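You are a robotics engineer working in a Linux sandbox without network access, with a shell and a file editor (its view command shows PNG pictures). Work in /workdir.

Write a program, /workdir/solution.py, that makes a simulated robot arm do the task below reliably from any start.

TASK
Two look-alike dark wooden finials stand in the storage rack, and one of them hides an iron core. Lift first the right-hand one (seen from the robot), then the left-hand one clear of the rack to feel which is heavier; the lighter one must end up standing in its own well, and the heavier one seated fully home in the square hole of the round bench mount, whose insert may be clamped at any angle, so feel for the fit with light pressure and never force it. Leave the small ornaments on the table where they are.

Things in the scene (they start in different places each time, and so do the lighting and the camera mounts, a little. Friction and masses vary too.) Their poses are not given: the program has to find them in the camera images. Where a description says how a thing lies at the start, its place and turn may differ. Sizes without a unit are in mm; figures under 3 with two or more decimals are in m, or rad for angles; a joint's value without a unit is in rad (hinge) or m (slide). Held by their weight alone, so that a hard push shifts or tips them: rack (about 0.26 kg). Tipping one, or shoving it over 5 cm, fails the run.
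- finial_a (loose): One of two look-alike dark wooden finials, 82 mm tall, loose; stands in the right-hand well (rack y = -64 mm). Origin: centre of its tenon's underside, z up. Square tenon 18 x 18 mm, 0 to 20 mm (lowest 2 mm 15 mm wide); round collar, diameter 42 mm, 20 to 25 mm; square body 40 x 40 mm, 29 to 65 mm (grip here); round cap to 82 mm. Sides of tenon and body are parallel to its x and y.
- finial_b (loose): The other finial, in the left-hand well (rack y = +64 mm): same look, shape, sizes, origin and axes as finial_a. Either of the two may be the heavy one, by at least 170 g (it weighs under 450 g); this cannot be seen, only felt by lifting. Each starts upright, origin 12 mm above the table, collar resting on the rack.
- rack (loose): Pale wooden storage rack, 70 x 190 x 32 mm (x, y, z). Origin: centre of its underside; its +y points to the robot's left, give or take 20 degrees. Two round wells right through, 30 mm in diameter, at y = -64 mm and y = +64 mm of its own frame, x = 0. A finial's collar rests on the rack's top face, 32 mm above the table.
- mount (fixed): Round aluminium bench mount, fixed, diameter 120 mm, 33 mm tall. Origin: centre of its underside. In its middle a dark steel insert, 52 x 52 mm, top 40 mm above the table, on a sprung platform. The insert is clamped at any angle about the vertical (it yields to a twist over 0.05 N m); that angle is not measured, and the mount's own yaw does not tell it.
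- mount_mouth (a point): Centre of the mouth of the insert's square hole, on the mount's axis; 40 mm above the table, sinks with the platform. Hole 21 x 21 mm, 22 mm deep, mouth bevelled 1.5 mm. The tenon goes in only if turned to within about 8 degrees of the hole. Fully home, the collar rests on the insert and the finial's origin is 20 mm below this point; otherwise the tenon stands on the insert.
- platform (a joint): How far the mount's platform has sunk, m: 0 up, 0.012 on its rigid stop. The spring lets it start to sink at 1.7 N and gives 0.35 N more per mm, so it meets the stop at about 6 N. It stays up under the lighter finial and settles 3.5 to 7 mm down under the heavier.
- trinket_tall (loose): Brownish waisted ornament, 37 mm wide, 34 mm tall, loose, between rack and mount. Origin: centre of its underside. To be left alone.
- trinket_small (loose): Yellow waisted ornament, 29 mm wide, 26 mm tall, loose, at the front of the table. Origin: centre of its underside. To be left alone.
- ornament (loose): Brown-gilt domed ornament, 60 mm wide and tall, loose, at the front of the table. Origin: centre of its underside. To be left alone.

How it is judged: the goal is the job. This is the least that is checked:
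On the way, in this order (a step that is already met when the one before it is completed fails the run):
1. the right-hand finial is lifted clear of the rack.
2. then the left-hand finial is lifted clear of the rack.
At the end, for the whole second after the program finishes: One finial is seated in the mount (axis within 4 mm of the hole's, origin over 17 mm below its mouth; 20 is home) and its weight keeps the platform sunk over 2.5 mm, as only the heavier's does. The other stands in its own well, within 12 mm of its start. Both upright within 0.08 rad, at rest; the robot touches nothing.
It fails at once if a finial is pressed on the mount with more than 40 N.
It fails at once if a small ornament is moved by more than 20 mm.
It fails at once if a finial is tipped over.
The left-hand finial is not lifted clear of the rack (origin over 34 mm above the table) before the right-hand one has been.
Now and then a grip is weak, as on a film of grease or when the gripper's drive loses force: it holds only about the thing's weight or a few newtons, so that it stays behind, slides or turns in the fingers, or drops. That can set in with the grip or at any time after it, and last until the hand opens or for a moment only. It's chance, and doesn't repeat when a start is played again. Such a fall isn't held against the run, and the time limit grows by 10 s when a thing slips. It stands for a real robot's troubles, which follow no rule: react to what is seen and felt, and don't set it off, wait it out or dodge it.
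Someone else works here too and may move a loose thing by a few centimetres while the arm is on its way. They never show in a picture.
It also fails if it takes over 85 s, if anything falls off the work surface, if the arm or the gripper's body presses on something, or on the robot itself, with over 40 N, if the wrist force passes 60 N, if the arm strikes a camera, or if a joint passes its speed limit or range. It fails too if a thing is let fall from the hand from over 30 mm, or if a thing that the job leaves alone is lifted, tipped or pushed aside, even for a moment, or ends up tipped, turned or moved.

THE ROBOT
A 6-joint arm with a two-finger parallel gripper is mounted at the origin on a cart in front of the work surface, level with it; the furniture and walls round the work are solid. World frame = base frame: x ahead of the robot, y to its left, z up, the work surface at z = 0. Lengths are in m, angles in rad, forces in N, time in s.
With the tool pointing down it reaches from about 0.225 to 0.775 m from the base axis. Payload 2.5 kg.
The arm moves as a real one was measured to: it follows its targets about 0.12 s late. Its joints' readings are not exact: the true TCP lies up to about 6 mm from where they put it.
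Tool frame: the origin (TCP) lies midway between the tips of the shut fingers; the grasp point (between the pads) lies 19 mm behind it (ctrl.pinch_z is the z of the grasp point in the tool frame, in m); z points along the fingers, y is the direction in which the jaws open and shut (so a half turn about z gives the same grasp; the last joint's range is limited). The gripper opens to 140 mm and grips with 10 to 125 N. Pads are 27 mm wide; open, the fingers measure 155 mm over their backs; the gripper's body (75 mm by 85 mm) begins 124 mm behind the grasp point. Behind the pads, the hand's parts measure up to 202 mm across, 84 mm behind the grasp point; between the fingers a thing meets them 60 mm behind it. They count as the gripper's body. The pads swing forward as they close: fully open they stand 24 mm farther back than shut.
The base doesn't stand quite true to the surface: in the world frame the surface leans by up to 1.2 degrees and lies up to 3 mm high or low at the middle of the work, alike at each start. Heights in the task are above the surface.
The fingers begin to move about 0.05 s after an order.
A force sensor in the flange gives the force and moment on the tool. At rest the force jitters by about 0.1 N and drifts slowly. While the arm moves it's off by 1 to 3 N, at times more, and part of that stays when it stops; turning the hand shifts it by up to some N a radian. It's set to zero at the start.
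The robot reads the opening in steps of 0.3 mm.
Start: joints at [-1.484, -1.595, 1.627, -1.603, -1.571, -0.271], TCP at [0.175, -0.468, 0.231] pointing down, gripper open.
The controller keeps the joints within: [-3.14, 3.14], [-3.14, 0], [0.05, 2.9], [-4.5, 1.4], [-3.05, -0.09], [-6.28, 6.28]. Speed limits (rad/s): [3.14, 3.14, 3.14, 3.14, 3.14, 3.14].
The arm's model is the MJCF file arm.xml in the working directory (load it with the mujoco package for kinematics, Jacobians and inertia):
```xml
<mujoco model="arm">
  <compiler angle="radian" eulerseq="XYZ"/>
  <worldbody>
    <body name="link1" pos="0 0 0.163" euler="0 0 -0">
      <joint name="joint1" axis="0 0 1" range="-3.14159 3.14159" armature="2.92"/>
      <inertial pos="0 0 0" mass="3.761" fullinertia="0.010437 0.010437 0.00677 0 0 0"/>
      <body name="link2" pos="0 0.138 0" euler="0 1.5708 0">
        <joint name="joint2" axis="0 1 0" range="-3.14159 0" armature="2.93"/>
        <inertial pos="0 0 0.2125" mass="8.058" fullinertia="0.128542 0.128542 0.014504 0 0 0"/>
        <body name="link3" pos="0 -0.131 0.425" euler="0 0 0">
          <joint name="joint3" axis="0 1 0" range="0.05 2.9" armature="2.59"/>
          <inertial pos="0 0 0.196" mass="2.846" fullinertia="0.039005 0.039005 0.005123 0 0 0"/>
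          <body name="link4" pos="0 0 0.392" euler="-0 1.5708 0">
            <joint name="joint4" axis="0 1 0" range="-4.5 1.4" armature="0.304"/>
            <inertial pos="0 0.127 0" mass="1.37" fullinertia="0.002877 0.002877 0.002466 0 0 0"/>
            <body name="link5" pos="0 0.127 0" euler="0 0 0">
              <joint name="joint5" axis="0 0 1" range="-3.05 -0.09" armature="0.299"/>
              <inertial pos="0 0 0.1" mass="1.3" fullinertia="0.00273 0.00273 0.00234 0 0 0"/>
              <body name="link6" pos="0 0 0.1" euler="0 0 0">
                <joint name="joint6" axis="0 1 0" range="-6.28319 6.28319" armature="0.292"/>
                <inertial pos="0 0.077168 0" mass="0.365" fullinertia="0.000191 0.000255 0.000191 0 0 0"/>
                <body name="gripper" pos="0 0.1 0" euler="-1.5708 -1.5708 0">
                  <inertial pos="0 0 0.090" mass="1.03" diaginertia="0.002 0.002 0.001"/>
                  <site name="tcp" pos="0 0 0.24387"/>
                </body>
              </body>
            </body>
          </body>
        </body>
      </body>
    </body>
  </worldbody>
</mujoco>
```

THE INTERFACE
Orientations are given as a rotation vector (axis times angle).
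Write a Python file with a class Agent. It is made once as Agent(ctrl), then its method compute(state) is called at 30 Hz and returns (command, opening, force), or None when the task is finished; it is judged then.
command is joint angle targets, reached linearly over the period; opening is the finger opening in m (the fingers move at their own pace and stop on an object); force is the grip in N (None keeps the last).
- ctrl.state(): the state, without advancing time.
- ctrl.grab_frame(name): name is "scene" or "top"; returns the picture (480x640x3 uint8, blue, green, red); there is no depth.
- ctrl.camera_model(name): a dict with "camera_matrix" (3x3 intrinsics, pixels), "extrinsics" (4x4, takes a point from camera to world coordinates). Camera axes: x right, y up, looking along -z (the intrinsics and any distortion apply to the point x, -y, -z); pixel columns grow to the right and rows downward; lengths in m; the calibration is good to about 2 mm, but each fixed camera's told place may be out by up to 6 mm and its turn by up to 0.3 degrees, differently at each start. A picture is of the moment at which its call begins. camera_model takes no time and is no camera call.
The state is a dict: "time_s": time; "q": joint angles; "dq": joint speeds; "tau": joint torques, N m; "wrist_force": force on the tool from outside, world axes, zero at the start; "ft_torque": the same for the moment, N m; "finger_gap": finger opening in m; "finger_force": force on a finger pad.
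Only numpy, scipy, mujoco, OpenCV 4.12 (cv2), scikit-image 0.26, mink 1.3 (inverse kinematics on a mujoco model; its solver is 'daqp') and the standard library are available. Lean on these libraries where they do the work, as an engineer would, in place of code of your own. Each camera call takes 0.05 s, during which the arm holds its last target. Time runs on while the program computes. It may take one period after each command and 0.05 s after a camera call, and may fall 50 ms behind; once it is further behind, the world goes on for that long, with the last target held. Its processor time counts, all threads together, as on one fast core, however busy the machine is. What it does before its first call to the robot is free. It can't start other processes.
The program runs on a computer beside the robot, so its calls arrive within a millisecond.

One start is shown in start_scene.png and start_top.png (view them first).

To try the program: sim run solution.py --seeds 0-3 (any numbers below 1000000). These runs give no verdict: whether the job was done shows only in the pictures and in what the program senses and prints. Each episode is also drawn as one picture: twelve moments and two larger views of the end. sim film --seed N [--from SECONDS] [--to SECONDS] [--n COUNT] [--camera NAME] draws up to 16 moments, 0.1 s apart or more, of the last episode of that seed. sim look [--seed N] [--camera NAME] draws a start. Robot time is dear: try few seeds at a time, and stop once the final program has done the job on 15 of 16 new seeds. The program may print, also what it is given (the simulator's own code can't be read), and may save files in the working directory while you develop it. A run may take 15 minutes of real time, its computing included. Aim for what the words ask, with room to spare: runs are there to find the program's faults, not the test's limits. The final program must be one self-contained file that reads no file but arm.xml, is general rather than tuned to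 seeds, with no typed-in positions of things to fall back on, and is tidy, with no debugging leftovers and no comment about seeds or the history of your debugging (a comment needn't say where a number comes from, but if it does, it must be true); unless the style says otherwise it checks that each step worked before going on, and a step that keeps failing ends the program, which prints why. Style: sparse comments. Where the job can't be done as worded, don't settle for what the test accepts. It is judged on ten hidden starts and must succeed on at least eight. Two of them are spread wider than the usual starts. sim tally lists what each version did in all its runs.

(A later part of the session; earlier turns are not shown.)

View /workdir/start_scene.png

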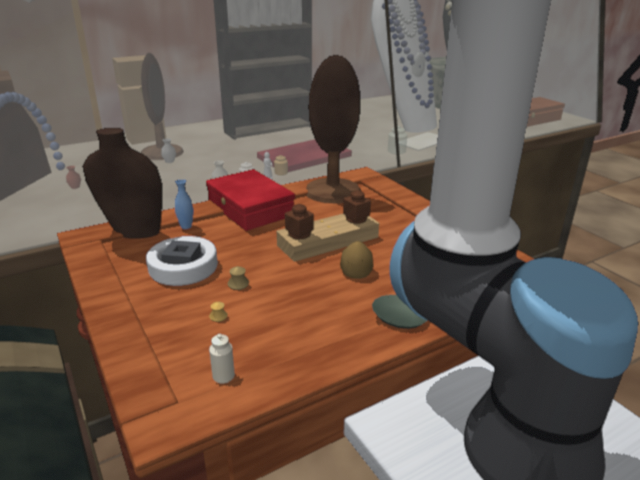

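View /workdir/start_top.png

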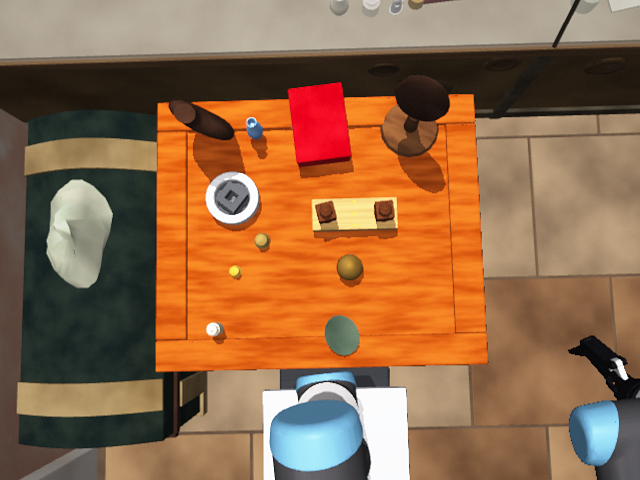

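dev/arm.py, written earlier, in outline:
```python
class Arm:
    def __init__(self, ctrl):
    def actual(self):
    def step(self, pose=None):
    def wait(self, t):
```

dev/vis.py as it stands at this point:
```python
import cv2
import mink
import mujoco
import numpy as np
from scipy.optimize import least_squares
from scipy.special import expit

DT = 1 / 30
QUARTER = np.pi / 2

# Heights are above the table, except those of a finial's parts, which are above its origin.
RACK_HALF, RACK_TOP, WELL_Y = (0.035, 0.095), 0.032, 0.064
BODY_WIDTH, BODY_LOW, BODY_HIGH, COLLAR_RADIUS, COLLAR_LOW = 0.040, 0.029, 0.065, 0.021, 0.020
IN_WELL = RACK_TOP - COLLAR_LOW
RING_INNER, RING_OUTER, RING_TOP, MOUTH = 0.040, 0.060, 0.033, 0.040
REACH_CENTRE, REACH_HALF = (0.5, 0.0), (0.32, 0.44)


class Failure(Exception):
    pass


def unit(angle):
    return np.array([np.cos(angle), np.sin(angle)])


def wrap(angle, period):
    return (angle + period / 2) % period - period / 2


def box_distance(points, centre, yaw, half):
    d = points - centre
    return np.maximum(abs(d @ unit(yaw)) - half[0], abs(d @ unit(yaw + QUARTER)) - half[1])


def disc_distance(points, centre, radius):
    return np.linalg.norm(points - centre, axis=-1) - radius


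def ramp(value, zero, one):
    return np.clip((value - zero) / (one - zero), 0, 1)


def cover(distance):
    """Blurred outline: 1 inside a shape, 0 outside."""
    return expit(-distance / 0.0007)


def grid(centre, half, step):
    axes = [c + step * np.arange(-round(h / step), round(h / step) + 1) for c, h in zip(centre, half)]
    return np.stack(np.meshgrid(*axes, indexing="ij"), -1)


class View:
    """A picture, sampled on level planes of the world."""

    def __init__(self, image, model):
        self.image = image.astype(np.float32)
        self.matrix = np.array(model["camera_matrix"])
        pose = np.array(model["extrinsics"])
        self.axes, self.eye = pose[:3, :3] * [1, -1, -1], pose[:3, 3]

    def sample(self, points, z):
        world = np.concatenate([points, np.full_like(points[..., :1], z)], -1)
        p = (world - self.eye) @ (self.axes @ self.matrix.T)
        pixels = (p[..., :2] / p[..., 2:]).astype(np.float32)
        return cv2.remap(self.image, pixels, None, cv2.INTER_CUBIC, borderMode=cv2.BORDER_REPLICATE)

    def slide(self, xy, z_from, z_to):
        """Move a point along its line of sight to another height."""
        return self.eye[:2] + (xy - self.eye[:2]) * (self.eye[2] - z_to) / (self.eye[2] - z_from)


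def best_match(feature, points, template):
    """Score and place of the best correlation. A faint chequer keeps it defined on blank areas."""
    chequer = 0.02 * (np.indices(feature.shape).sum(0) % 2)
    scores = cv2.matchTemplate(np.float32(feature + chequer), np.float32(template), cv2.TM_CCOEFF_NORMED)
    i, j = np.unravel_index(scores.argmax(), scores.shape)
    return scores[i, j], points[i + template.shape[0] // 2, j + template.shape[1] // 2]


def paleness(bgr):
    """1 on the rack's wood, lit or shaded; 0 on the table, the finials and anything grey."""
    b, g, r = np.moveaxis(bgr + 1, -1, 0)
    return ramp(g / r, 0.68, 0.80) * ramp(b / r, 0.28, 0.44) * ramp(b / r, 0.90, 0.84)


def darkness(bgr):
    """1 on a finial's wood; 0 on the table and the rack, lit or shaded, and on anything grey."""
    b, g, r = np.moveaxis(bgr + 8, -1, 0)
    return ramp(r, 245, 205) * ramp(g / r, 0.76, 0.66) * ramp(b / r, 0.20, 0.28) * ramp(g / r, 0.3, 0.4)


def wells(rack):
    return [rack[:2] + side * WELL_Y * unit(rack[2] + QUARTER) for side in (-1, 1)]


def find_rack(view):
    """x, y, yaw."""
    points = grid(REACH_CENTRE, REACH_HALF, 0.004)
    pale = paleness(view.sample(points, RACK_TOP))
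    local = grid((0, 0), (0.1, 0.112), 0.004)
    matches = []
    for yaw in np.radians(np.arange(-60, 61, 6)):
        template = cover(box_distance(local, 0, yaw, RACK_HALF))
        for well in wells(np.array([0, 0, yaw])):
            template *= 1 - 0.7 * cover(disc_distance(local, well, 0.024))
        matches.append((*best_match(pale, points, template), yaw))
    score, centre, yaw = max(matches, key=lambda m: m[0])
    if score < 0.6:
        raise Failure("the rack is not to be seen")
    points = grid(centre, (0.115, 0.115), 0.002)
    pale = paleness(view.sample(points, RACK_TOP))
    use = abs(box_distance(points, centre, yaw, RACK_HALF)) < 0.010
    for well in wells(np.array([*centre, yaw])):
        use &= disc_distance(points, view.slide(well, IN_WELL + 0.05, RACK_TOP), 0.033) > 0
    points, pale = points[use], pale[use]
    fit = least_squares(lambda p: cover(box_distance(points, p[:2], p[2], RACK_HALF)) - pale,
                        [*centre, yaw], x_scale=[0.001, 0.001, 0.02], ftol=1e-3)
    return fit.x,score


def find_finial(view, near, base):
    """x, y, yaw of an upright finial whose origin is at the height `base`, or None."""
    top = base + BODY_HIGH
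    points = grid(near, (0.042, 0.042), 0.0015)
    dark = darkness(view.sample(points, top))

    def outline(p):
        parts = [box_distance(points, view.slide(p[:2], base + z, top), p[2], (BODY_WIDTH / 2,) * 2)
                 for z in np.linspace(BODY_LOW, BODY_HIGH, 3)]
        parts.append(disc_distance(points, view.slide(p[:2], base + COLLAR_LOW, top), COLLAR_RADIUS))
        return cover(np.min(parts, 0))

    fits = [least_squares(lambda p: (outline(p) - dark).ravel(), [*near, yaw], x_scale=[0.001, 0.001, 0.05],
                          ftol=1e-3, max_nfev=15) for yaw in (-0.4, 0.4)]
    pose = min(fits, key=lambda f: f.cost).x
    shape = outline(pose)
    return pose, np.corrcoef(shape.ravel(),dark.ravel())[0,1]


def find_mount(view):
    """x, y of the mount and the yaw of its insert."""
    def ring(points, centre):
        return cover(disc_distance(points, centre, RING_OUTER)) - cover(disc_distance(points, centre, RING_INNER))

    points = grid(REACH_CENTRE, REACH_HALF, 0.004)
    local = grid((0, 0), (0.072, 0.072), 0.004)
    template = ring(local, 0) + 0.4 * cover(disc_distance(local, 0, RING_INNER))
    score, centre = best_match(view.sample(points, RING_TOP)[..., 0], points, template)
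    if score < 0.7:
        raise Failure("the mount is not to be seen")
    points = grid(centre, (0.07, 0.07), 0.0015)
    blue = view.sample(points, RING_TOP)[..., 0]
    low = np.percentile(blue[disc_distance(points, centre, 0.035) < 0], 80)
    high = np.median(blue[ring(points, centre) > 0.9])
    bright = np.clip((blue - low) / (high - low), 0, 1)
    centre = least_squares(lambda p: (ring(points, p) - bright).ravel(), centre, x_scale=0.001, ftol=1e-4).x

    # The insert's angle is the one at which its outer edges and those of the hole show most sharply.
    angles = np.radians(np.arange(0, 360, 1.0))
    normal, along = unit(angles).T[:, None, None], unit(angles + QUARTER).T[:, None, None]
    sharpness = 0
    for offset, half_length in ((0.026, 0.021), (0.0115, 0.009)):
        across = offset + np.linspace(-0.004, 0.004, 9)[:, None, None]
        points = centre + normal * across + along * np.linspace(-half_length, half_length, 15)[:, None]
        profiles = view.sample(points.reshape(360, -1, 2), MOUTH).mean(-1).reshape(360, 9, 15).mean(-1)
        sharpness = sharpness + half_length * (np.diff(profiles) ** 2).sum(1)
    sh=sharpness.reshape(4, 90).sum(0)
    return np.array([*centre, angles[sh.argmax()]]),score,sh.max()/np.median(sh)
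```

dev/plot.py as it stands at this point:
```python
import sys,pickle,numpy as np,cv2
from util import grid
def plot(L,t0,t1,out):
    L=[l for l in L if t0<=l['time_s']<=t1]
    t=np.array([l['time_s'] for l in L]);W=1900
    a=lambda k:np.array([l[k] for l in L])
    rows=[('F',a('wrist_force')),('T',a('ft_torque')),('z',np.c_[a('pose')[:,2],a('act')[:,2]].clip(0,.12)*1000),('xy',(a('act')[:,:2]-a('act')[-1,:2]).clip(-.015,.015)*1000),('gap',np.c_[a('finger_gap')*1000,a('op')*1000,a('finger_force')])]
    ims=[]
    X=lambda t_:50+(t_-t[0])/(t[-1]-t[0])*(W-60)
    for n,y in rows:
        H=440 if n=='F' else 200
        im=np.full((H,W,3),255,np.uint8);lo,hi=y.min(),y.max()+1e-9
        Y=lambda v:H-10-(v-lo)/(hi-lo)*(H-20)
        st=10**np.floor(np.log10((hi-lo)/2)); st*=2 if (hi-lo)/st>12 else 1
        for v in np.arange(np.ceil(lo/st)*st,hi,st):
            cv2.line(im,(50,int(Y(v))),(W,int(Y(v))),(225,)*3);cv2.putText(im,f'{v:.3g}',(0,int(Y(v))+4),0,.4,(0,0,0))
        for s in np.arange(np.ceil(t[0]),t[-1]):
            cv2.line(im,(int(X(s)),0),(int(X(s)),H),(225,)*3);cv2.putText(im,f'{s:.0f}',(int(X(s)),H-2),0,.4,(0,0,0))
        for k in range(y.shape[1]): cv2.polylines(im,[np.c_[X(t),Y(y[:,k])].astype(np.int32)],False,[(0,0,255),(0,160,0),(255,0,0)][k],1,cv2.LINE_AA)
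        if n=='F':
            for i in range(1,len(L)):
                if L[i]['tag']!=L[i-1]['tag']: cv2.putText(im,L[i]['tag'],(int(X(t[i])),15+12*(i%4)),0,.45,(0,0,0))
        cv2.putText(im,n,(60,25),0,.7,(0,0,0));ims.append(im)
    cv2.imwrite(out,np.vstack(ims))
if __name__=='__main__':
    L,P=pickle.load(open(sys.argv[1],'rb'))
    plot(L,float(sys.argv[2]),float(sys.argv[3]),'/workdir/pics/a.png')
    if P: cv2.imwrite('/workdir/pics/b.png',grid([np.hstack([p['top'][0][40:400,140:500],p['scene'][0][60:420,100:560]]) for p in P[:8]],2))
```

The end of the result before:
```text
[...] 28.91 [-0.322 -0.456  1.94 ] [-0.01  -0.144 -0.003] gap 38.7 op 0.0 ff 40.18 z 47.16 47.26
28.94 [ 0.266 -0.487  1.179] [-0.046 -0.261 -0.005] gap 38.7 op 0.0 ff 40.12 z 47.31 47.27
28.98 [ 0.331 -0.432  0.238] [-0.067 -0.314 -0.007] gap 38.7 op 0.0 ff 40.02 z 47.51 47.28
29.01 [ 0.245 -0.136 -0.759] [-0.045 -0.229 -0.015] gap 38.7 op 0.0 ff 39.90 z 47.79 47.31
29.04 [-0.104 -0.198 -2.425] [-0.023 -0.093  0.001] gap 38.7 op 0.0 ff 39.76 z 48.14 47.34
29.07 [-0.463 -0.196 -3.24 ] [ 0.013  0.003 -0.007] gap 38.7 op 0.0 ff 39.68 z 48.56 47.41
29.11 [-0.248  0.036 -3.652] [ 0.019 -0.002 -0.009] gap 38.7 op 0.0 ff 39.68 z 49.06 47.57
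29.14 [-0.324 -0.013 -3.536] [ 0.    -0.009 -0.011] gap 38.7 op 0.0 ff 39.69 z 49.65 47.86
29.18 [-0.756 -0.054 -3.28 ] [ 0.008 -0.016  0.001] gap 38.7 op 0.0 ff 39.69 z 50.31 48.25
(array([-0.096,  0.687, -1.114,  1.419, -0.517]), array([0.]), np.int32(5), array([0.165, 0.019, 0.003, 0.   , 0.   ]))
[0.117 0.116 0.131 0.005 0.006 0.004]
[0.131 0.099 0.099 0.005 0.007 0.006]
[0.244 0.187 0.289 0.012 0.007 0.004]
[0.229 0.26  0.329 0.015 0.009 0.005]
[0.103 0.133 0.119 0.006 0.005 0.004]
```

```bash
cd /workdir; cat > solution.py <<'E'
"""Weigh two finials, leave the lighter in its well and seat the heavier in the bench mount.

The top camera finds the things; touching a finial with the fingers tells how far camera and arm disagree.
Every routine that takes time is a generator that yields one command per control period.
"""
from collections import deque

import cv2
import mink
import mujoco
import numpy as np
from scipy.optimize import least_squares
from scipy.special import expit

DT = 1 / 30
QUARTER = np.pi / 2
RIGHT, LEFT = 0, 1
NAMES = ("right-hand finial", "left-hand finial")

# A finial's parts, above its origin.
BODY_WIDTH, BODY_LOW, BODY_HIGH, FINIAL_TOP = 0.040, 0.029, 0.065, 0.082
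COLLAR_RADIUS, TENON = 0.021, 0.020
# Rack and mount, above the table.
RACK_HALF, RACK_TOP, WELL_Y = (0.035, 0.095), 0.032, 0.064
RING_INNER, RING_OUTER, RING_TOP, MOUTH = 0.040, 0.060, 0.033, 0.040
IN_WELL, IN_MOUNT, SETTLED = RACK_TOP - TENON, MOUTH - TENON, 0.005
# The area searched in the pictures: the arm's reach.
REACH_CENTRE, REACH_HALF = (0.5, 0.0), (0.32, 0.44)

TIP = 0.036  # fingertips above the origin of a gripped finial
HOVER = 0.125
LIFT = 0.034
OPENING, GRIP = 0.080, 30.0
LEVER = 0.25  # from the force sensor to where things are touched
LEAST_WEIGHT, LEAST_DIFFERENCE = 0.3, 1.1
TRIES = 4


class Failure(Exception):
    """The job can't be finished."""


class Mishap(Exception):
    """A step went wrong and can be tried again."""


def unit(angle):
    return np.array([np.cos(angle), np.sin(angle)])


def wrap(angle, period):
    return (angle + period / 2) % period - period / 2


def ramp(value, zero, one):
    return np.clip((value - zero) / (one - zero), 0, 1)


def box_distance(points, centre, yaw, half):
    d = points - centre
    return np.maximum(abs(d @ unit(yaw)) - half[0], abs(d @ unit(yaw + QUARTER)) - half[1])


def disc_distance(points, centre, radius):
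    return np.linalg.norm(points - centre, axis=-1) - radius


def cover(distance):
    """Blurred outline: 1 inside a shape, 0 outside."""
    return expit(-distance / 0.0007)


def grid(centre, half, step):
    axes = [c + step * np.arange(-round(h / step), round(h / step) + 1) for c, h in zip(centre, half)]
    return np.stack(np.meshgrid(*axes, indexing="ij"), -1)


class View:
    """A picture, sampled on level planes of the world."""

    def __init__(self, image, model):
        self.image = image.astype(np.float32)
        self.matrix = np.array(model["camera_matrix"])
        pose = np.array(model["extrinsics"])
        self.axes, self.eye = pose[:3, :3] * [1, -1, -1], pose[:3, 3]

    def sample(self, points, z):
        world = np.concatenate([points, np.full_like(points[..., :1], z)], -1)
        p = (world - self.eye) @ (self.axes @ self.matrix.T)
        pixels = np.float32(p[..., :2] / p[..., 2:])
        return cv2.remap(self.image, pixels, None, cv2.INTER_CUBIC, borderMode=cv2.BORDER_REPLICATE).clip(0)

    def slide(self, xy, z_from, z_to):
        """Move a point along its line of sight to another height."""
        return self.eye[:2] + (xy - self.eye[:2]) * (self.eye[2] - z_to) / (self.eye[2] - z_from)


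def rack_wood(bgr):
    b, g, r = np.moveaxis(bgr + 1, -1, 0)
    return ramp(g / r, 0.68, 0.80) * ramp(b / r, 0.28, 0.44) * ramp(b / r, 0.90, 0.84)


def finial_wood(bgr):
    b, g, r = np.moveaxis(bgr + 8, -1, 0)
    return ramp(r, 245, 205) * ramp(g / r, 0.76, 0.66) * ramp(g / r, 0.3, 0.4) * ramp(b / r, 0.20, 0.28)


def table_wood(bgr):
    b, g, r = np.moveaxis(bgr + 1, -1, 0)
    return ramp(r, 80, 110) * ramp(g / r, 0.72, 0.66) * ramp(b / r, 0.28, 0.22)


def best_match(feature, points, template):
    """Score and place of the best correlation. A faint chequer keeps it defined on blank areas."""
    chequer = 0.02 * (np.indices(feature.shape).sum(0) % 2)
    scores = cv2.matchTemplate(np.float32(feature + chequer), np.float32(template), cv2.TM_CCOEFF_NORMED)
    i, j = np.unravel_index(scores.argmax(), scores.shape)
    return scores[i, j], points[i + template.shape[0] // 2, j + template.shape[1] // 2]


def wells(rack):
    return [rack[:2] + side * WELL_Y * unit(rack[2] + QUARTER) for side in (-1, 1)]


def find_rack(view):
    """x, y and yaw of the rack."""
    points = grid(REACH_CENTRE, REACH_HALF, 0.004)
    pale = rack_wood(view.sample(points, RACK_TOP))
    local = grid((0, 0), (0.1, 0.112), 0.004)
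    matches = []
    for yaw in np.radians(np.arange(-66, 67, 6)):
        template = cover(box_distance(local, 0, yaw, RACK_HALF))
        for well in wells(np.array([0, 0, yaw])):
            template *= 1 - 0.7 * cover(disc_distance(local, well, 0.024))
        matches.append((*best_match(pale, points, template), yaw))
    score, centre, yaw = max(matches, key=lambda match: match[0])
    if score < 0.6:
        raise Failure("the rack is not to be seen")

    points = grid(centre, (0.115, 0.115), 0.002)
    pale = rack_wood(view.sample(points, RACK_TOP))
    rim = abs(box_distance(points, centre, yaw, RACK_HALF)) < 0.010
    for well in wells(np.array([*centre, yaw])):
        rim &= disc_distance(points, view.slide(well, IN_WELL + 0.05, RACK_TOP), 0.033) > 0
    points, pale = points[rim], pale[rim]
    return least_squares(lambda p: cover(box_distance(points, p[:2], p[2], RACK_HALF)) - pale,
                         [*centre, yaw], x_scale=[0.001, 0.001, 0.02], ftol=1e-3).x


def rack_has_moved(view, rack):
    """Whether the table shows where the rack was, or the rack where the table was; the arm may hide any part."""
    points = grid(rack[:2], (0.14, 0.14), 0.002)
    bgr = view.sample(points, RACK_TOP)
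    distance = box_distance(points, rack[:2], rack[2], RACK_HALF)
    bare = (table_wood(bgr) > 0.9) & (distance < -0.003)
    for well in wells(rack):
        bare &= disc_distance(points, view.slide(well, IN_WELL + 0.05, RACK_TOP), 0.030) > 0
    pale = rack_wood(bgr) > 0.9
    _, patches = cv2.connectedComponents(np.uint8(pale))
    strayed = np.isin(patches, patches[pale & (distance < 0)]) & (distance > 0.005)
    return cv2.erode(np.uint8(bare | strayed), np.ones((2, 2))).sum() > 25


def find_finial(view, near, base):
    """x, y and yaw of an upright finial with its origin at the height `base`, or None."""
    top = base + BODY_HIGH
    points = grid(view.slide(near, base + 0.05, top), (0.039, 0.039), 0.0015)
    dark = finial_wood(view.sample(points, top))

    def outline(p):
        parts = [box_distance(points, view.slide(p[:2], base + z, top), p[2], (BODY_WIDTH / 2,) * 2)
                 for z in np.linspace(BODY_LOW, BODY_HIGH, 3)]
        parts.append(disc_distance(points, view.slide(p[:2], base + TENON, top), COLLAR_RADIUS))
        return cover(np.min(parts, 0))

    fits = [least_squares(lambda p: (outline(p) - dark).ravel(), [*near, yaw], x_scale=[0.001, 0.001, 0.05],
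                          ftol=1e-3, max_nfev=15) for yaw in (-0.4, 0.4)]
    pose = min(fits, key=lambda fit: fit.cost).x
    shape = outline(pose)
    overlap = np.minimum(shape, dark).sum() / np.maximum(shape, dark).sum()
    return pose if overlap > 0.6 and np.linalg.norm(pose[:2] - near) < 0.008 else None


def find_mount(view):
    """x and y of the mount and the yaw of its insert."""
    def ring(points, centre):
        return cover(disc_distance(points, centre, RING_OUTER)) - cover(disc_distance(points, centre, RING_INNER))

    points = grid(REACH_CENTRE, REACH_HALF, 0.004)
    local = grid((0, 0), (0.072, 0.072), 0.004)
    template = ring(local, 0) + 0.4 * cover(disc_distance(local, 0, RING_INNER))
    score, centre = best_match(view.sample(points, RING_TOP)[..., 0] / 255, points, template)
    if score < 0.65:
        raise Failure("the mount is not to be seen")

    points = grid(centre, (0.07, 0.07), 0.0015)
    blue = view.sample(points, RING_TOP)[..., 0]
    steel = np.percentile(blue[disc_distance(points, centre, 0.035) < 0], 80)
    bright = ramp(blue, steel, np.median(blue[ring(points, centre) > 0.9]))
    centre = least_squares(lambda p: (ring(points, p) - bright).ravel(), centre, x_scale=0.001, ftol=1e-4).x

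    # The insert's angle is the one along which its edges and those of its hole show most sharply.
    angles = np.radians(np.arange(360))
    normal, along = unit(angles).T[:, None, None], unit(angles + QUARTER).T[:, None, None]
    sharpness = 0
    for offset, half_length in ((0.026, 0.021), (0.0115, 0.009)):
        across = offset + np.linspace(-0.004, 0.004, 9)[:, None, None]
        points = centre + normal * across + along * np.linspace(-half_length, half_length, 15)[:, None]
        profiles = view.sample(points.reshape(360, -1, 2), MOUTH).reshape(360, 9, -1).mean(-1)
        sharpness = sharpness + half_length * (np.diff(profiles) ** 2).sum(1)
    return np.array([*centre, angles[sharpness.reshape(4, 90).sum(0).argmax()]])


def jaw_yaw(yaw):
    """Of the ways to lay the jaws on a square, the one that keeps the hand narrow towards the table's back."""
    return -QUARTER + wrap(yaw, QUARTER)


class Arm:
    """Moves the hand, pointing down. A pose is the TCP's x, y, z and the yaw of the line the jaws move on."""

    def __init__(self, state):
        model = mujoco.MjModel.from_xml_path("arm.xml")
        self.target, self.measured = mink.Configuration(model, state["q"]), mink.Configuration(model, state["q"])
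        self.task = mink.FrameTask("tcp", "site", position_cost=1.0, orientation_cost=0.3)
        self.limits = [mink.ConfigurationLimit(model)]
        self.wrenches = deque(maxlen=9)
        self.zero = np.zeros(6)
        self.sense(state)
        self.pose = self.actual()
        self.opening = OPENING
        self.held_gap = None

    def sense(self, state):
        self.state = state
        self.gap = state["finger_gap"]
        self.wrenches.append(np.r_[state["wrist_force"], state["ft_torque"]])

    def actual(self):
        self.measured.update(self.state["q"])
        frame = self.measured.get_transform_frame_to_world("tcp", "site").as_matrix()
        return np.array([*frame[:3, 3], wrap(np.arctan2(frame[1, 1], frame[0, 1]) + QUARTER, 2 * np.pi) - QUARTER])

    def force(self, samples=1):
        """Force since the last tare. Sideways it is read off the moment, which is far less noisy."""
        wrench = np.mean(list(self.wrenches)[-samples:], 0) - self.zero
        return np.array([-wrench[4] / LEVER, wrench[3] / LEVER, wrench[2]])

    def step(self, pose=None):
        if pose is not None:
            self.pose = np.array(pose)
            c, s = unit(pose[3])
            turn = mink.SO3.from_matrix(np.array([[-s, c, 0], [c, s, 0], [0, 0, -1.0]]))
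            self.task.set_target(mink.SE3.from_rotation_and_translation(turn, self.pose[:3]))
            for _ in range(2):
                velocity = mink.solve_ik(self.target, [self.task], DT, "daqp", damping=1e-8, limits=self.limits)
                self.target.integrate_inplace(velocity, DT)
        yield self.target.q, self.opening, GRIP
        if self.held_gap is not None and self.gap < self.held_gap - 0.004:
            raise Mishap("the finial slipped out of the grip")

    def wait(self, seconds):
        for _ in range(round(seconds / DT)):
            yield from self.step()

    def tare(self):
        yield from self.wait(0.45)
        self.zero = np.mean(self.wrenches, 0)

    def move(self, goal, speed=0.3, stop=None):
        """Move smoothly in a straight line. Returns True if `stop` cut the move short."""
        start = self.pose
        change = np.array(goal) - start
        distance = np.linalg.norm(change[:3])
        turn = abs(change[3]) + abs(np.arctan2(goal[1], goal[0]) - np.arctan2(start[1], start[0]))
        count = round(max(distance / speed, 2.2 * np.sqrt(distance), turn / 1.25, 0.2) / DT)
        for u in np.arange(1, count + 1) / count:
            yield from self.step(start + change * u ** 3 * (10 - 15 * u + 6 * u * u))
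            if stop and stop():
                yield from self.step(self.actual())
                return True
        return False

    def rise(self, z, speed=0.3):
        yield from self.move([*self.pose[:2], max(z, self.pose[2]), self.pose[3]], speed)

    def creep(self, goal, speed, stop):
        """Move at a steady speed. Returns True if `stop` cut the move short."""
        count = int(np.linalg.norm(goal[:3] - self.pose[:3]) / speed / DT) + 1
        for pose in [*np.linspace(self.pose, goal, count + 1)[1:], *[goal] * 4]:
            yield from self.step(pose)
            if stop():
                yield from self.step(self.actual())
                return True
        return False

    def release(self):
        self.held_gap = None
        self.opening = OPENING
        yield from self.wait(0.3)


class Agent:
    def __init__(self, ctrl):
        self.ctrl = ctrl
        self.arm = None
        self.home = self.rack = self.mount = None
        self.seen = [None, None]  # the finials in the wells: x, y, yaw by the camera, until they are touched
        self.spots = [None, None]  # the same, as the arm's x, y, yaw
        self.shifts = {}  # from the camera's x, y to the arm's, at each well
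        self.commands = self.job()

    def compute(self, state):
        self.arm = self.arm or Arm(state)
        self.arm.sense(state)
        try:
            return next(self.commands, None)
        except (Failure, Mishap) as reason:
            print(f"Giving up: {reason}.")
            return None

    def job(self):
        self.home = self.arm.pose
        view = self.look()
        self.mount = find_mount(view)
        self.survey(view)
        for _ in range(2):
            right = yield from self.retry(self.weigh, RIGHT)
            left = yield from self.retry(self.weigh, LEFT, right + LEAST_DIFFERENCE)
            print(f"Weights: right {right:.2f} N, left {left:.2f} N.")
            if abs(left - right) > LEAST_DIFFERENCE:
                break
        else:
            raise Failure("the finials can't be told apart by weight")
        heavy = LEFT if left > right else RIGHT
        yield from self.retry(self.install, heavy, max(left, right))
        print(f"Done: the {NAMES[heavy]} is seated in the mount.")

    def retry(self, step, side, *args):
        for _ in range(TRIES):
            try:
                return (yield from step(side, *args))
            except Mishap as reason:
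                print(f"{self.arm.state['time_s']:.1f} s, {NAMES[side]}: {reason}.")
            yield from self.arm.release()
            self.survey((yield from self.stand_back()))
        raise Failure(f"could not {step.__name__} the {NAMES[side]} in {TRIES} tries")

    def look(self):
        return View(self.ctrl.grab_frame("top"), self.ctrl.camera_model("top"))

    def stand_back(self):
        """Take the arm out of the picture and look."""
        arm = self.arm
        yield from arm.rise(HOVER + 0.025)
        yield from arm.move([*self.home[:3], arm.pose[3]], 0.4)
        return self.look()

    def shift_at(self, xy):
        if not self.shifts:
            return np.zeros(2)
        return self.shifts[min(self.shifts, key=lambda side: np.linalg.norm(wells(self.rack)[side] - xy))]

    def survey(self, view):
        self.rack = find_rack(view)
        self.seen = [find_finial(view, well, IN_WELL) for well in wells(self.rack)]
        self.spots = [None if seen is None else seen + [*self.shift_at(seen[:2]), 0] for seen in self.seen]

    def centre_jaws(self, start_gap):
        """Close slowly until one pad touches the finial, then bring the hand over its middle."""
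        arm = self.arm
        axis = unit(arm.pose[3])
        arm.opening = start_gap
        yield from arm.tare()
        push = 0.0
        while abs(push) < 0.13 and arm.state["finger_force"] < 2.0:
            if arm.opening < BODY_WIDTH - 0.006:
                raise Mishap("the fingers found nothing")
            arm.opening -= 0.03 * DT
            yield from arm.step()
            push = arm.force()[:2] @ axis
        offset = np.sign(push) * max(arm.gap - BODY_WIDTH, 0) / 2
        arm.opening = start_gap
        yield from arm.move(arm.pose + [*(offset * axis), 0, 0])
        return offset

    def pick(self, side):
        """Centre the hand on a finial in both directions by touch, and grip it."""
        arm = self.arm
        seen = self.seen[side]
        if seen is not None:
            self.spots[side] = seen + [*self.shift_at(seen[:2]), 0]
        if self.spots[side] is None:
            raise Failure(f"the {NAMES[side]} is not in its well")
        xy, yaw = self.spots[side][:2], jaw_yaw(self.spots[side][2])
        across = yaw - np.copysign(QUARTER, yaw + QUARTER)
        arm.opening = OPENING
        yield from arm.rise(HOVER)
        yield from arm.move([*xy, HOVER, across])
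        if rack_has_moved(self.look(), self.rack):
            raise Mishap("the rack has been moved")

        def bumped():
            force = arm.force()
            return force[2] > 4.0 or np.linalg.norm(force[:2]) > 1.0

        yield from arm.move([*xy, IN_WELL + FINIAL_TOP + 0.006, across])
        yield from arm.tare()
        if (yield from arm.creep(np.array([*xy, IN_WELL + TIP, across]), 0.025, bumped)):
            raise Mishap("a finger met something on the way down")
        start_gap = 0.062 if self.shifts else OPENING
        yield from self.centre_jaws(start_gap)
        arm.opening = OPENING
        if (yield from arm.move([*arm.pose[:3], yaw], stop=bumped)):
            raise Mishap("the hand met something as it turned")
        yield from self.centre_jaws(start_gap)
        if seen is not None:
            self.shifts[side] = arm.pose[:2] - seen[:2]
        self.seen[side], self.spots[side] = None, arm.pose[[0, 1, 3]]

        arm.opening = BODY_WIDTH + 0.006
        yield from arm.tare()
        arm.opening = 0.0
        yield from arm.wait(0.3)
        if abs(arm.gap - BODY_WIDTH) > 0.004:
            raise Mishap("the fingers did not close on the finial's body")
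        arm.held_gap = arm.gap

    def lift(self):
        """Lift the gripped finial clear of the rack and return its weight."""
        arm = self.arm
        yield from arm.rise(IN_WELL + TIP + LIFT, 0.03)
        yield from arm.wait(0.5)
        weight = -arm.force(9)[2]
        if weight < LEAST_WEIGHT:
            raise Mishap("the finial stayed behind")
        return weight

    def weigh(self, side, keep_above=np.inf):
        yield from self.pick(side)
        weight = yield from self.lift()
        if weight <= keep_above:
            slid = yield from self.put_back(side)
            if LIFT - slid < TENON + 0.005:
                raise Mishap("the finial slid in the grip and may not have cleared the rack")
        return weight

    def put_back(self, side):
        """Lower the finial into its well and let go. Returns how far it had slid down in the grip."""
        arm = self.arm
        rest = IN_WELL + TIP
        slid = (yield from self.seat(self.spots[side], rest, 0.007, rigid=True)) - rest
        yield from arm.release()
        return slid

    def install(self, side, weight):
        arm = self.arm
        if self.spots[side] is not None:
            if arm.held_gap is None:
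                yield from self.pick(side)
                if (yield from self.lift()) < weight - LEAST_DIFFERENCE:
                    raise Mishap("the hand does not feel the finial's whole weight")
            hole = np.array([*(self.mount[:2] + self.shift_at(self.mount[:2])), jaw_yaw(self.mount[2])])
            yield from self.carry(hole, MOUTH + TIP + 0.014, wells(self.rack)[1 - side])
            yield from self.seat(hole, IN_MOUNT + TIP, 0.005, rigid=False)
            yield from arm.release()
            self.survey((yield from self.stand_back()))
        if find_finial(self.look(), self.mount[:2], IN_MOUNT - SETTLED) is None:
            raise Failure(f"the {NAMES[side]} is not to be seen in the mount")
        if self.seen[1 - side] is None:
            raise Failure(f"the {NAMES[1 - side]} is not to be seen in its well")

    def carry(self, goal, z, obstacle):
        """Carry the finial to above `goal`, high enough to clear things even if it hangs low in the grip."""
        arm = self.arm
        passes = np.linalg.norm(np.linspace(arm.pose[:2], goal[:2], 40) - obstacle, axis=1).min() < 0.075
        height = (IN_WELL + FINIAL_TOP if passes else MOUTH) + TIP + 0.032
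        yield from arm.rise(height)
        yield from arm.move([*goal[:2], height, goal[2]], 0.2)
        yield from arm.move([*goal[:2], MOUTH + TIP + 0.032, goal[2]])

    def land(self, rest, rigid):
        """Lower the finial until it bears lightly on something, giving way to sideways pushes.

        Returns the TCP's height at which it bears."""
        arm = self.arm
        yield from arm.tare()
        press = 1.8 if rigid else 2.8
        calm = bearing = 0
        while calm < 6 and bearing < 60:
            force = arm.force(2)
            side = np.linalg.norm(force[:2])
            pose = arm.pose.copy()
            if force[2] > 7.0:
                pose[2] = max(pose[2], arm.actual()[2])
            elif force[2] < press:
                pose[2] -= DT * (0.004 if bearing or (rigid and pose[2] < rest + 0.002) else 0.016)
            if side > 0.25:
                pose[:2] += DT * force[:2] / side * min(0.0015 * side, 0.003)
            if force[2] > press:
                bearing += 1
                calm += side < 0.5 or rigid
            elif force[2] < 0.4 * press:
                calm = bearing = 0
            if pose[2] < rest - 0.018:
                raise Mishap("the finial touched nothing")
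            yield from arm.step(pose)
        return arm.actual()[2] + (0.0 if rigid else (arm.force(4)[2] - 1.7) / 350)

    def seat(self, hole, rest, pitch, rigid):
        """Feel for a hole around its expected place and lower the tenon into it; `rest` is the TCP's height then.

        Returns the height at which the collar bears."""
        arm = self.arm
        hops = [(1, 0), (0, 1), (-1, 0), (0, -1), (1, -1), (1, 1), (-1, 1), (-1, -1), (0, 0)]
        for i, j in hops:
            z = yield from self.land(rest, rigid)
            if z < rest + 0.008:
                return z
            # Borne up early: it stands beside the hole, or is in it but hangs low. If so, a wall stops the hop.
            yield from arm.rise(z + 0.004)
            yield from arm.tare()
            start = arm.pose
            xy = hole[:2] + pitch * (i * unit(hole[2]) + j * unit(hole[2] + QUARTER))
            if (yield from arm.creep(np.array([*xy, *start[2:]]), 0.008, lambda: np.linalg.norm(arm.force()[:2]) > 0.6)):
                yield from arm.move(start)
                return (yield from self.land(rest, rigid))
        raise Failure("the tenon found no hole")
E
cat > dev/wrap.py <<'E'


import pickle, sys
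_A=Agent
def _wrapgen(cls,name):
    f=getattr(cls,name)
    def g(self,*a,**k):
        r=yield from f(self,*a,**k)
        print(f"  {self.arm.state['time_s']:.1f} {name}",a[:1] if name in('pick','put_back') else '',None if r is None else round(r*(1 if name=='lift' else 1e3),2),(self.arm.pose[:3]*1e3).round(1), {k:(v*1e3).round(1) for k,v in self.shifts.items()} if name=='pick' else '')
        return r
    g.__name__=name
    setattr(cls,name,g)
for n in('pick','lift','land','put_back','carry'): _wrapgen(_A,n)
class Agent(_A):
    def __init__(s,c):
        super().__init__(c); s.L=[]; s.P=[]; s.k=0
    def look(s):
        v=super().look(); s.P.append({'top':(v.image.astype(np.uint8),s.ctrl.camera_model('top')),'t':s.arm.state['time_s'],'rack':s.rack}); return v
    def compute(s,st):
        r=super().compute(st)
        g=s.commands; names=[]
        while g is not None and getattr(g,'gi_frame',None): names.append(g.gi_code.co_name); g=g.gi_yieldfrom
        names=[n for n in names if n not in('g','step','wait','job','retry')]
        s.L.append(dict(st,tag=names[-1] if names else '',pose=s.arm.pose.copy(),act=s.arm.actual(),op=s.arm.opening,f=s.arm.force()))
        if s.k==0: print('ID',int(s.mount[0]*1e5),'mount',s.mount.round(4),'rack',s.rack.round(3))
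        s.k+=1
        if r is None or s.k%150==0: pickle.dump((s.L,s.P),open(f'/workdir/data/run_{int(s.mount[0]*1e5)}.pkl','wb'))
        return r
E
cat > dev/go.sh <<'E'
cd /workdir; cat solution.py dev/wrap.py > dev/logged.py; sim run dev/logged.py --seeds $1
E
sed -i "s/if P: cv2.imwrite.*/if P: cv2.imwrite('\/workdir\/pics\/b.png',grid([p['top'][0][40:400,140:500] for p in P[:12]],4))/; s/('F',a('wrist_force'))/('F',a('f').clip(-8,12))/" dev/plot.py
time sh dev/go.sh 0-3
```

```text
seed 0: ran (66.71 s, 0.28 s of it while the program computed)
  peaks (forces smoothed over 0.04 s; joint_speed as a share of its limit): {'wrist_N': 5.14, 'joint_speed': 0.72}
  printed:
    ID 55758 mount [ 0.5576 -0.1713  0.8901] rack [ 0.487  0.158 -0.436]
      11.5 pick (0,) None [457.5  98.   48. ] {0: array([-2.3, -1.4])}
      13.1 lift  4.16 [457.5  98.   82. ] 
      16.2 land  48.19 [457.1  98.   48.2] 
      16.5 put_back (0,) 0.19 [457.1  98.   48.2] 
      25.8 pick (1,) None [511.3 213.7  48. ] {0: array([-2.3, -1.4]), 1: array([-2.4, -2. ])}
    26.8 s, left-hand finial: the finial slipped out of the grip.
      40.5 pick (1,) None [510.7 213.5  48. ] {0: array([-2.3, -1.4]), 1: array([-3. , -1.8])}
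      42.1 lift  1.75 [510.7 213.5  82. ] 
      45.3 land  48.13 [510.3 213.5  47.7] 
      45.6 put_back (1,) 0.13 [510.3 213.5  47.7] 
    Weights: right 4.16 N, left 1.75 N.
      55.0 pick (0,) None [457.9  98.5  48. ] {0: array([-2.4, -1.4]), 1: array([-3. , -1.8])}
      56.6 lift  4.65 [457.9  98.5  82. ] 
      58.6 carry  None [ 555.2 -172.7  108. ] 
      62.7 land  58.46 [ 555.2 -172.9   54.5] 
    Done: the right-hand finial is seated in the mount.
seed 1: ran (39.75 s, 0.23 s of it while the program computed)
  peaks (forces smoothed over 0.04 s; joint_speed as a share of its limit): {'wrist_N': 4.37, 'joint_speed': 0.73}
  printed:
    ID 58275 mount [0.5828 0.1764 0.7505] rack [ 0.567 -0.123  0.202]
      10.4 pick (0,) None [ 588.8 -193.8   48. ] {0: array([ 8.5, -8.3])}
      12.0 lift  1.57 [ 588.8 -193.8   82. ] 
      15.1 land  48.15 [ 588.5 -193.7   47.9] 
      15.4 put_back (0,) 0.15 [ 588.5 -193.7   47.9] 
      25.6 pick (1,) None [560.1 -70.5  48. ] {0: array([ 8.5, -8.3]), 1: array([ 5.4, -9.6])}
      27.2 lift  3.42 [560.1 -70.5  82. ] 
    Weights: right 1.57 N, left 3.42 N.
      29.0 carry  None [588.1 166.7 108. ] 
      32.8 land  64.5 [588.  166.7  59.3] 
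      35.3 land  64.02 [587.9 166.7  59.2] 
    Done: the left-hand finial is seated in the mount.
seed 2: ran (41.4 s, 0.22 s of it while the program computed)
  peaks (forces smoothed over 0.04 s; joint_speed as a share of its limit): {'wrist_N': 4.95, 'joint_speed': 0.74}
  printed:
    ID 54546 mount [ 0.5455 -0.0595  1.3614] rack [ 0.466  0.147 -0.191]
      11.3 pick (0,) None [449.5  83.8  48. ] {0: array([-4.1, -0.8])}
      13.0 lift  1.11 [449.5  83.8  82. ] 
      16.1 land  47.71 [449.4  83.8  47.6] 
      16.4 put_back (0,) -0.29 [449.4  83.8  47.6] 
      26.2 pick (1,) None [474.5 207.1  48. ] {0: array([-4.1, -0.8]), 1: array([-3.2, -3.4])}
      27.9 lift  3.73 [474.5 207.1  82. ] 
    Weights: right 1.11 N, left 3.73 N.
      30.4 carry  None [541.4 -60.2 108. ] 
      33.3 land  76.6 [541.2 -60.1  72.7] 
      37.2 land  57.72 [540.3 -65.   52.9] 
    Done: the left-hand finial is seated in the mount.
seed 3: ran (53.57 s, 0.23 s of it while the program computed)
  peaks (forces smoothed over 0.04 s; joint_speed as a share of its limit): {'wrist_N': 6.47, 'joint_speed': 0.72}
  printed:
    ID 49808 mount [0.4981 0.0861 0.6283] rack [ 0.506 -0.113  0.42 ]
      11.0 pick (0,) None [ 532.  -170.3   48. ] {0: array([-0.5,  2.2])}
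      12.6 lift  3.35 [ 532.  -170.3   82. ] 
      15.6 land  48.23 [ 531.7 -170.1   48.1] 
      15.9 put_back (0,) 0.23 [ 531.7 -170.1   48.1] 
      25.9 pick (1,) None [480.6 -52.7  48. ] {0: array([-0.5,  2.2]), 1: array([0.1, 2.4])}
      27.5 lift  1.54 [480.6 -52.7  82. ] 
      30.6 land  48.2 [480.2 -52.6  48.1] 
      30.9 put_back (1,) 0.2 [480.2 -52.6  48.1] 
    Weights: right 3.35 N, left 1.54 N.
      40.9 pick (0,) None [ 531.3 -170.5   48. ] {0: array([-0.5,  2.2]), 1: array([0.1, 2.4])}
      42.6 lift  3.9 [ 531.3 -170.5   82. ] 
      45.0 carry  None [498.2  88.5 108. ] 
      49.3 land  56.27 [498.   88.5  51.2] 
    Done: the right-hand finial is seated in the mount.
seed 0 drawn, picture: /workdir/pics/film_18_0.png
seed 1 drawn, picture: /workdir/pics/film_18_1.png
seed 2 drawn, picture: /workdir/pics/film_18_2.png
seed 3 drawn, picture: /workdir/pics/film_18_3.png
4 run

real	1m41.867s
user	0m0.030s
sys	0m0.013s
```

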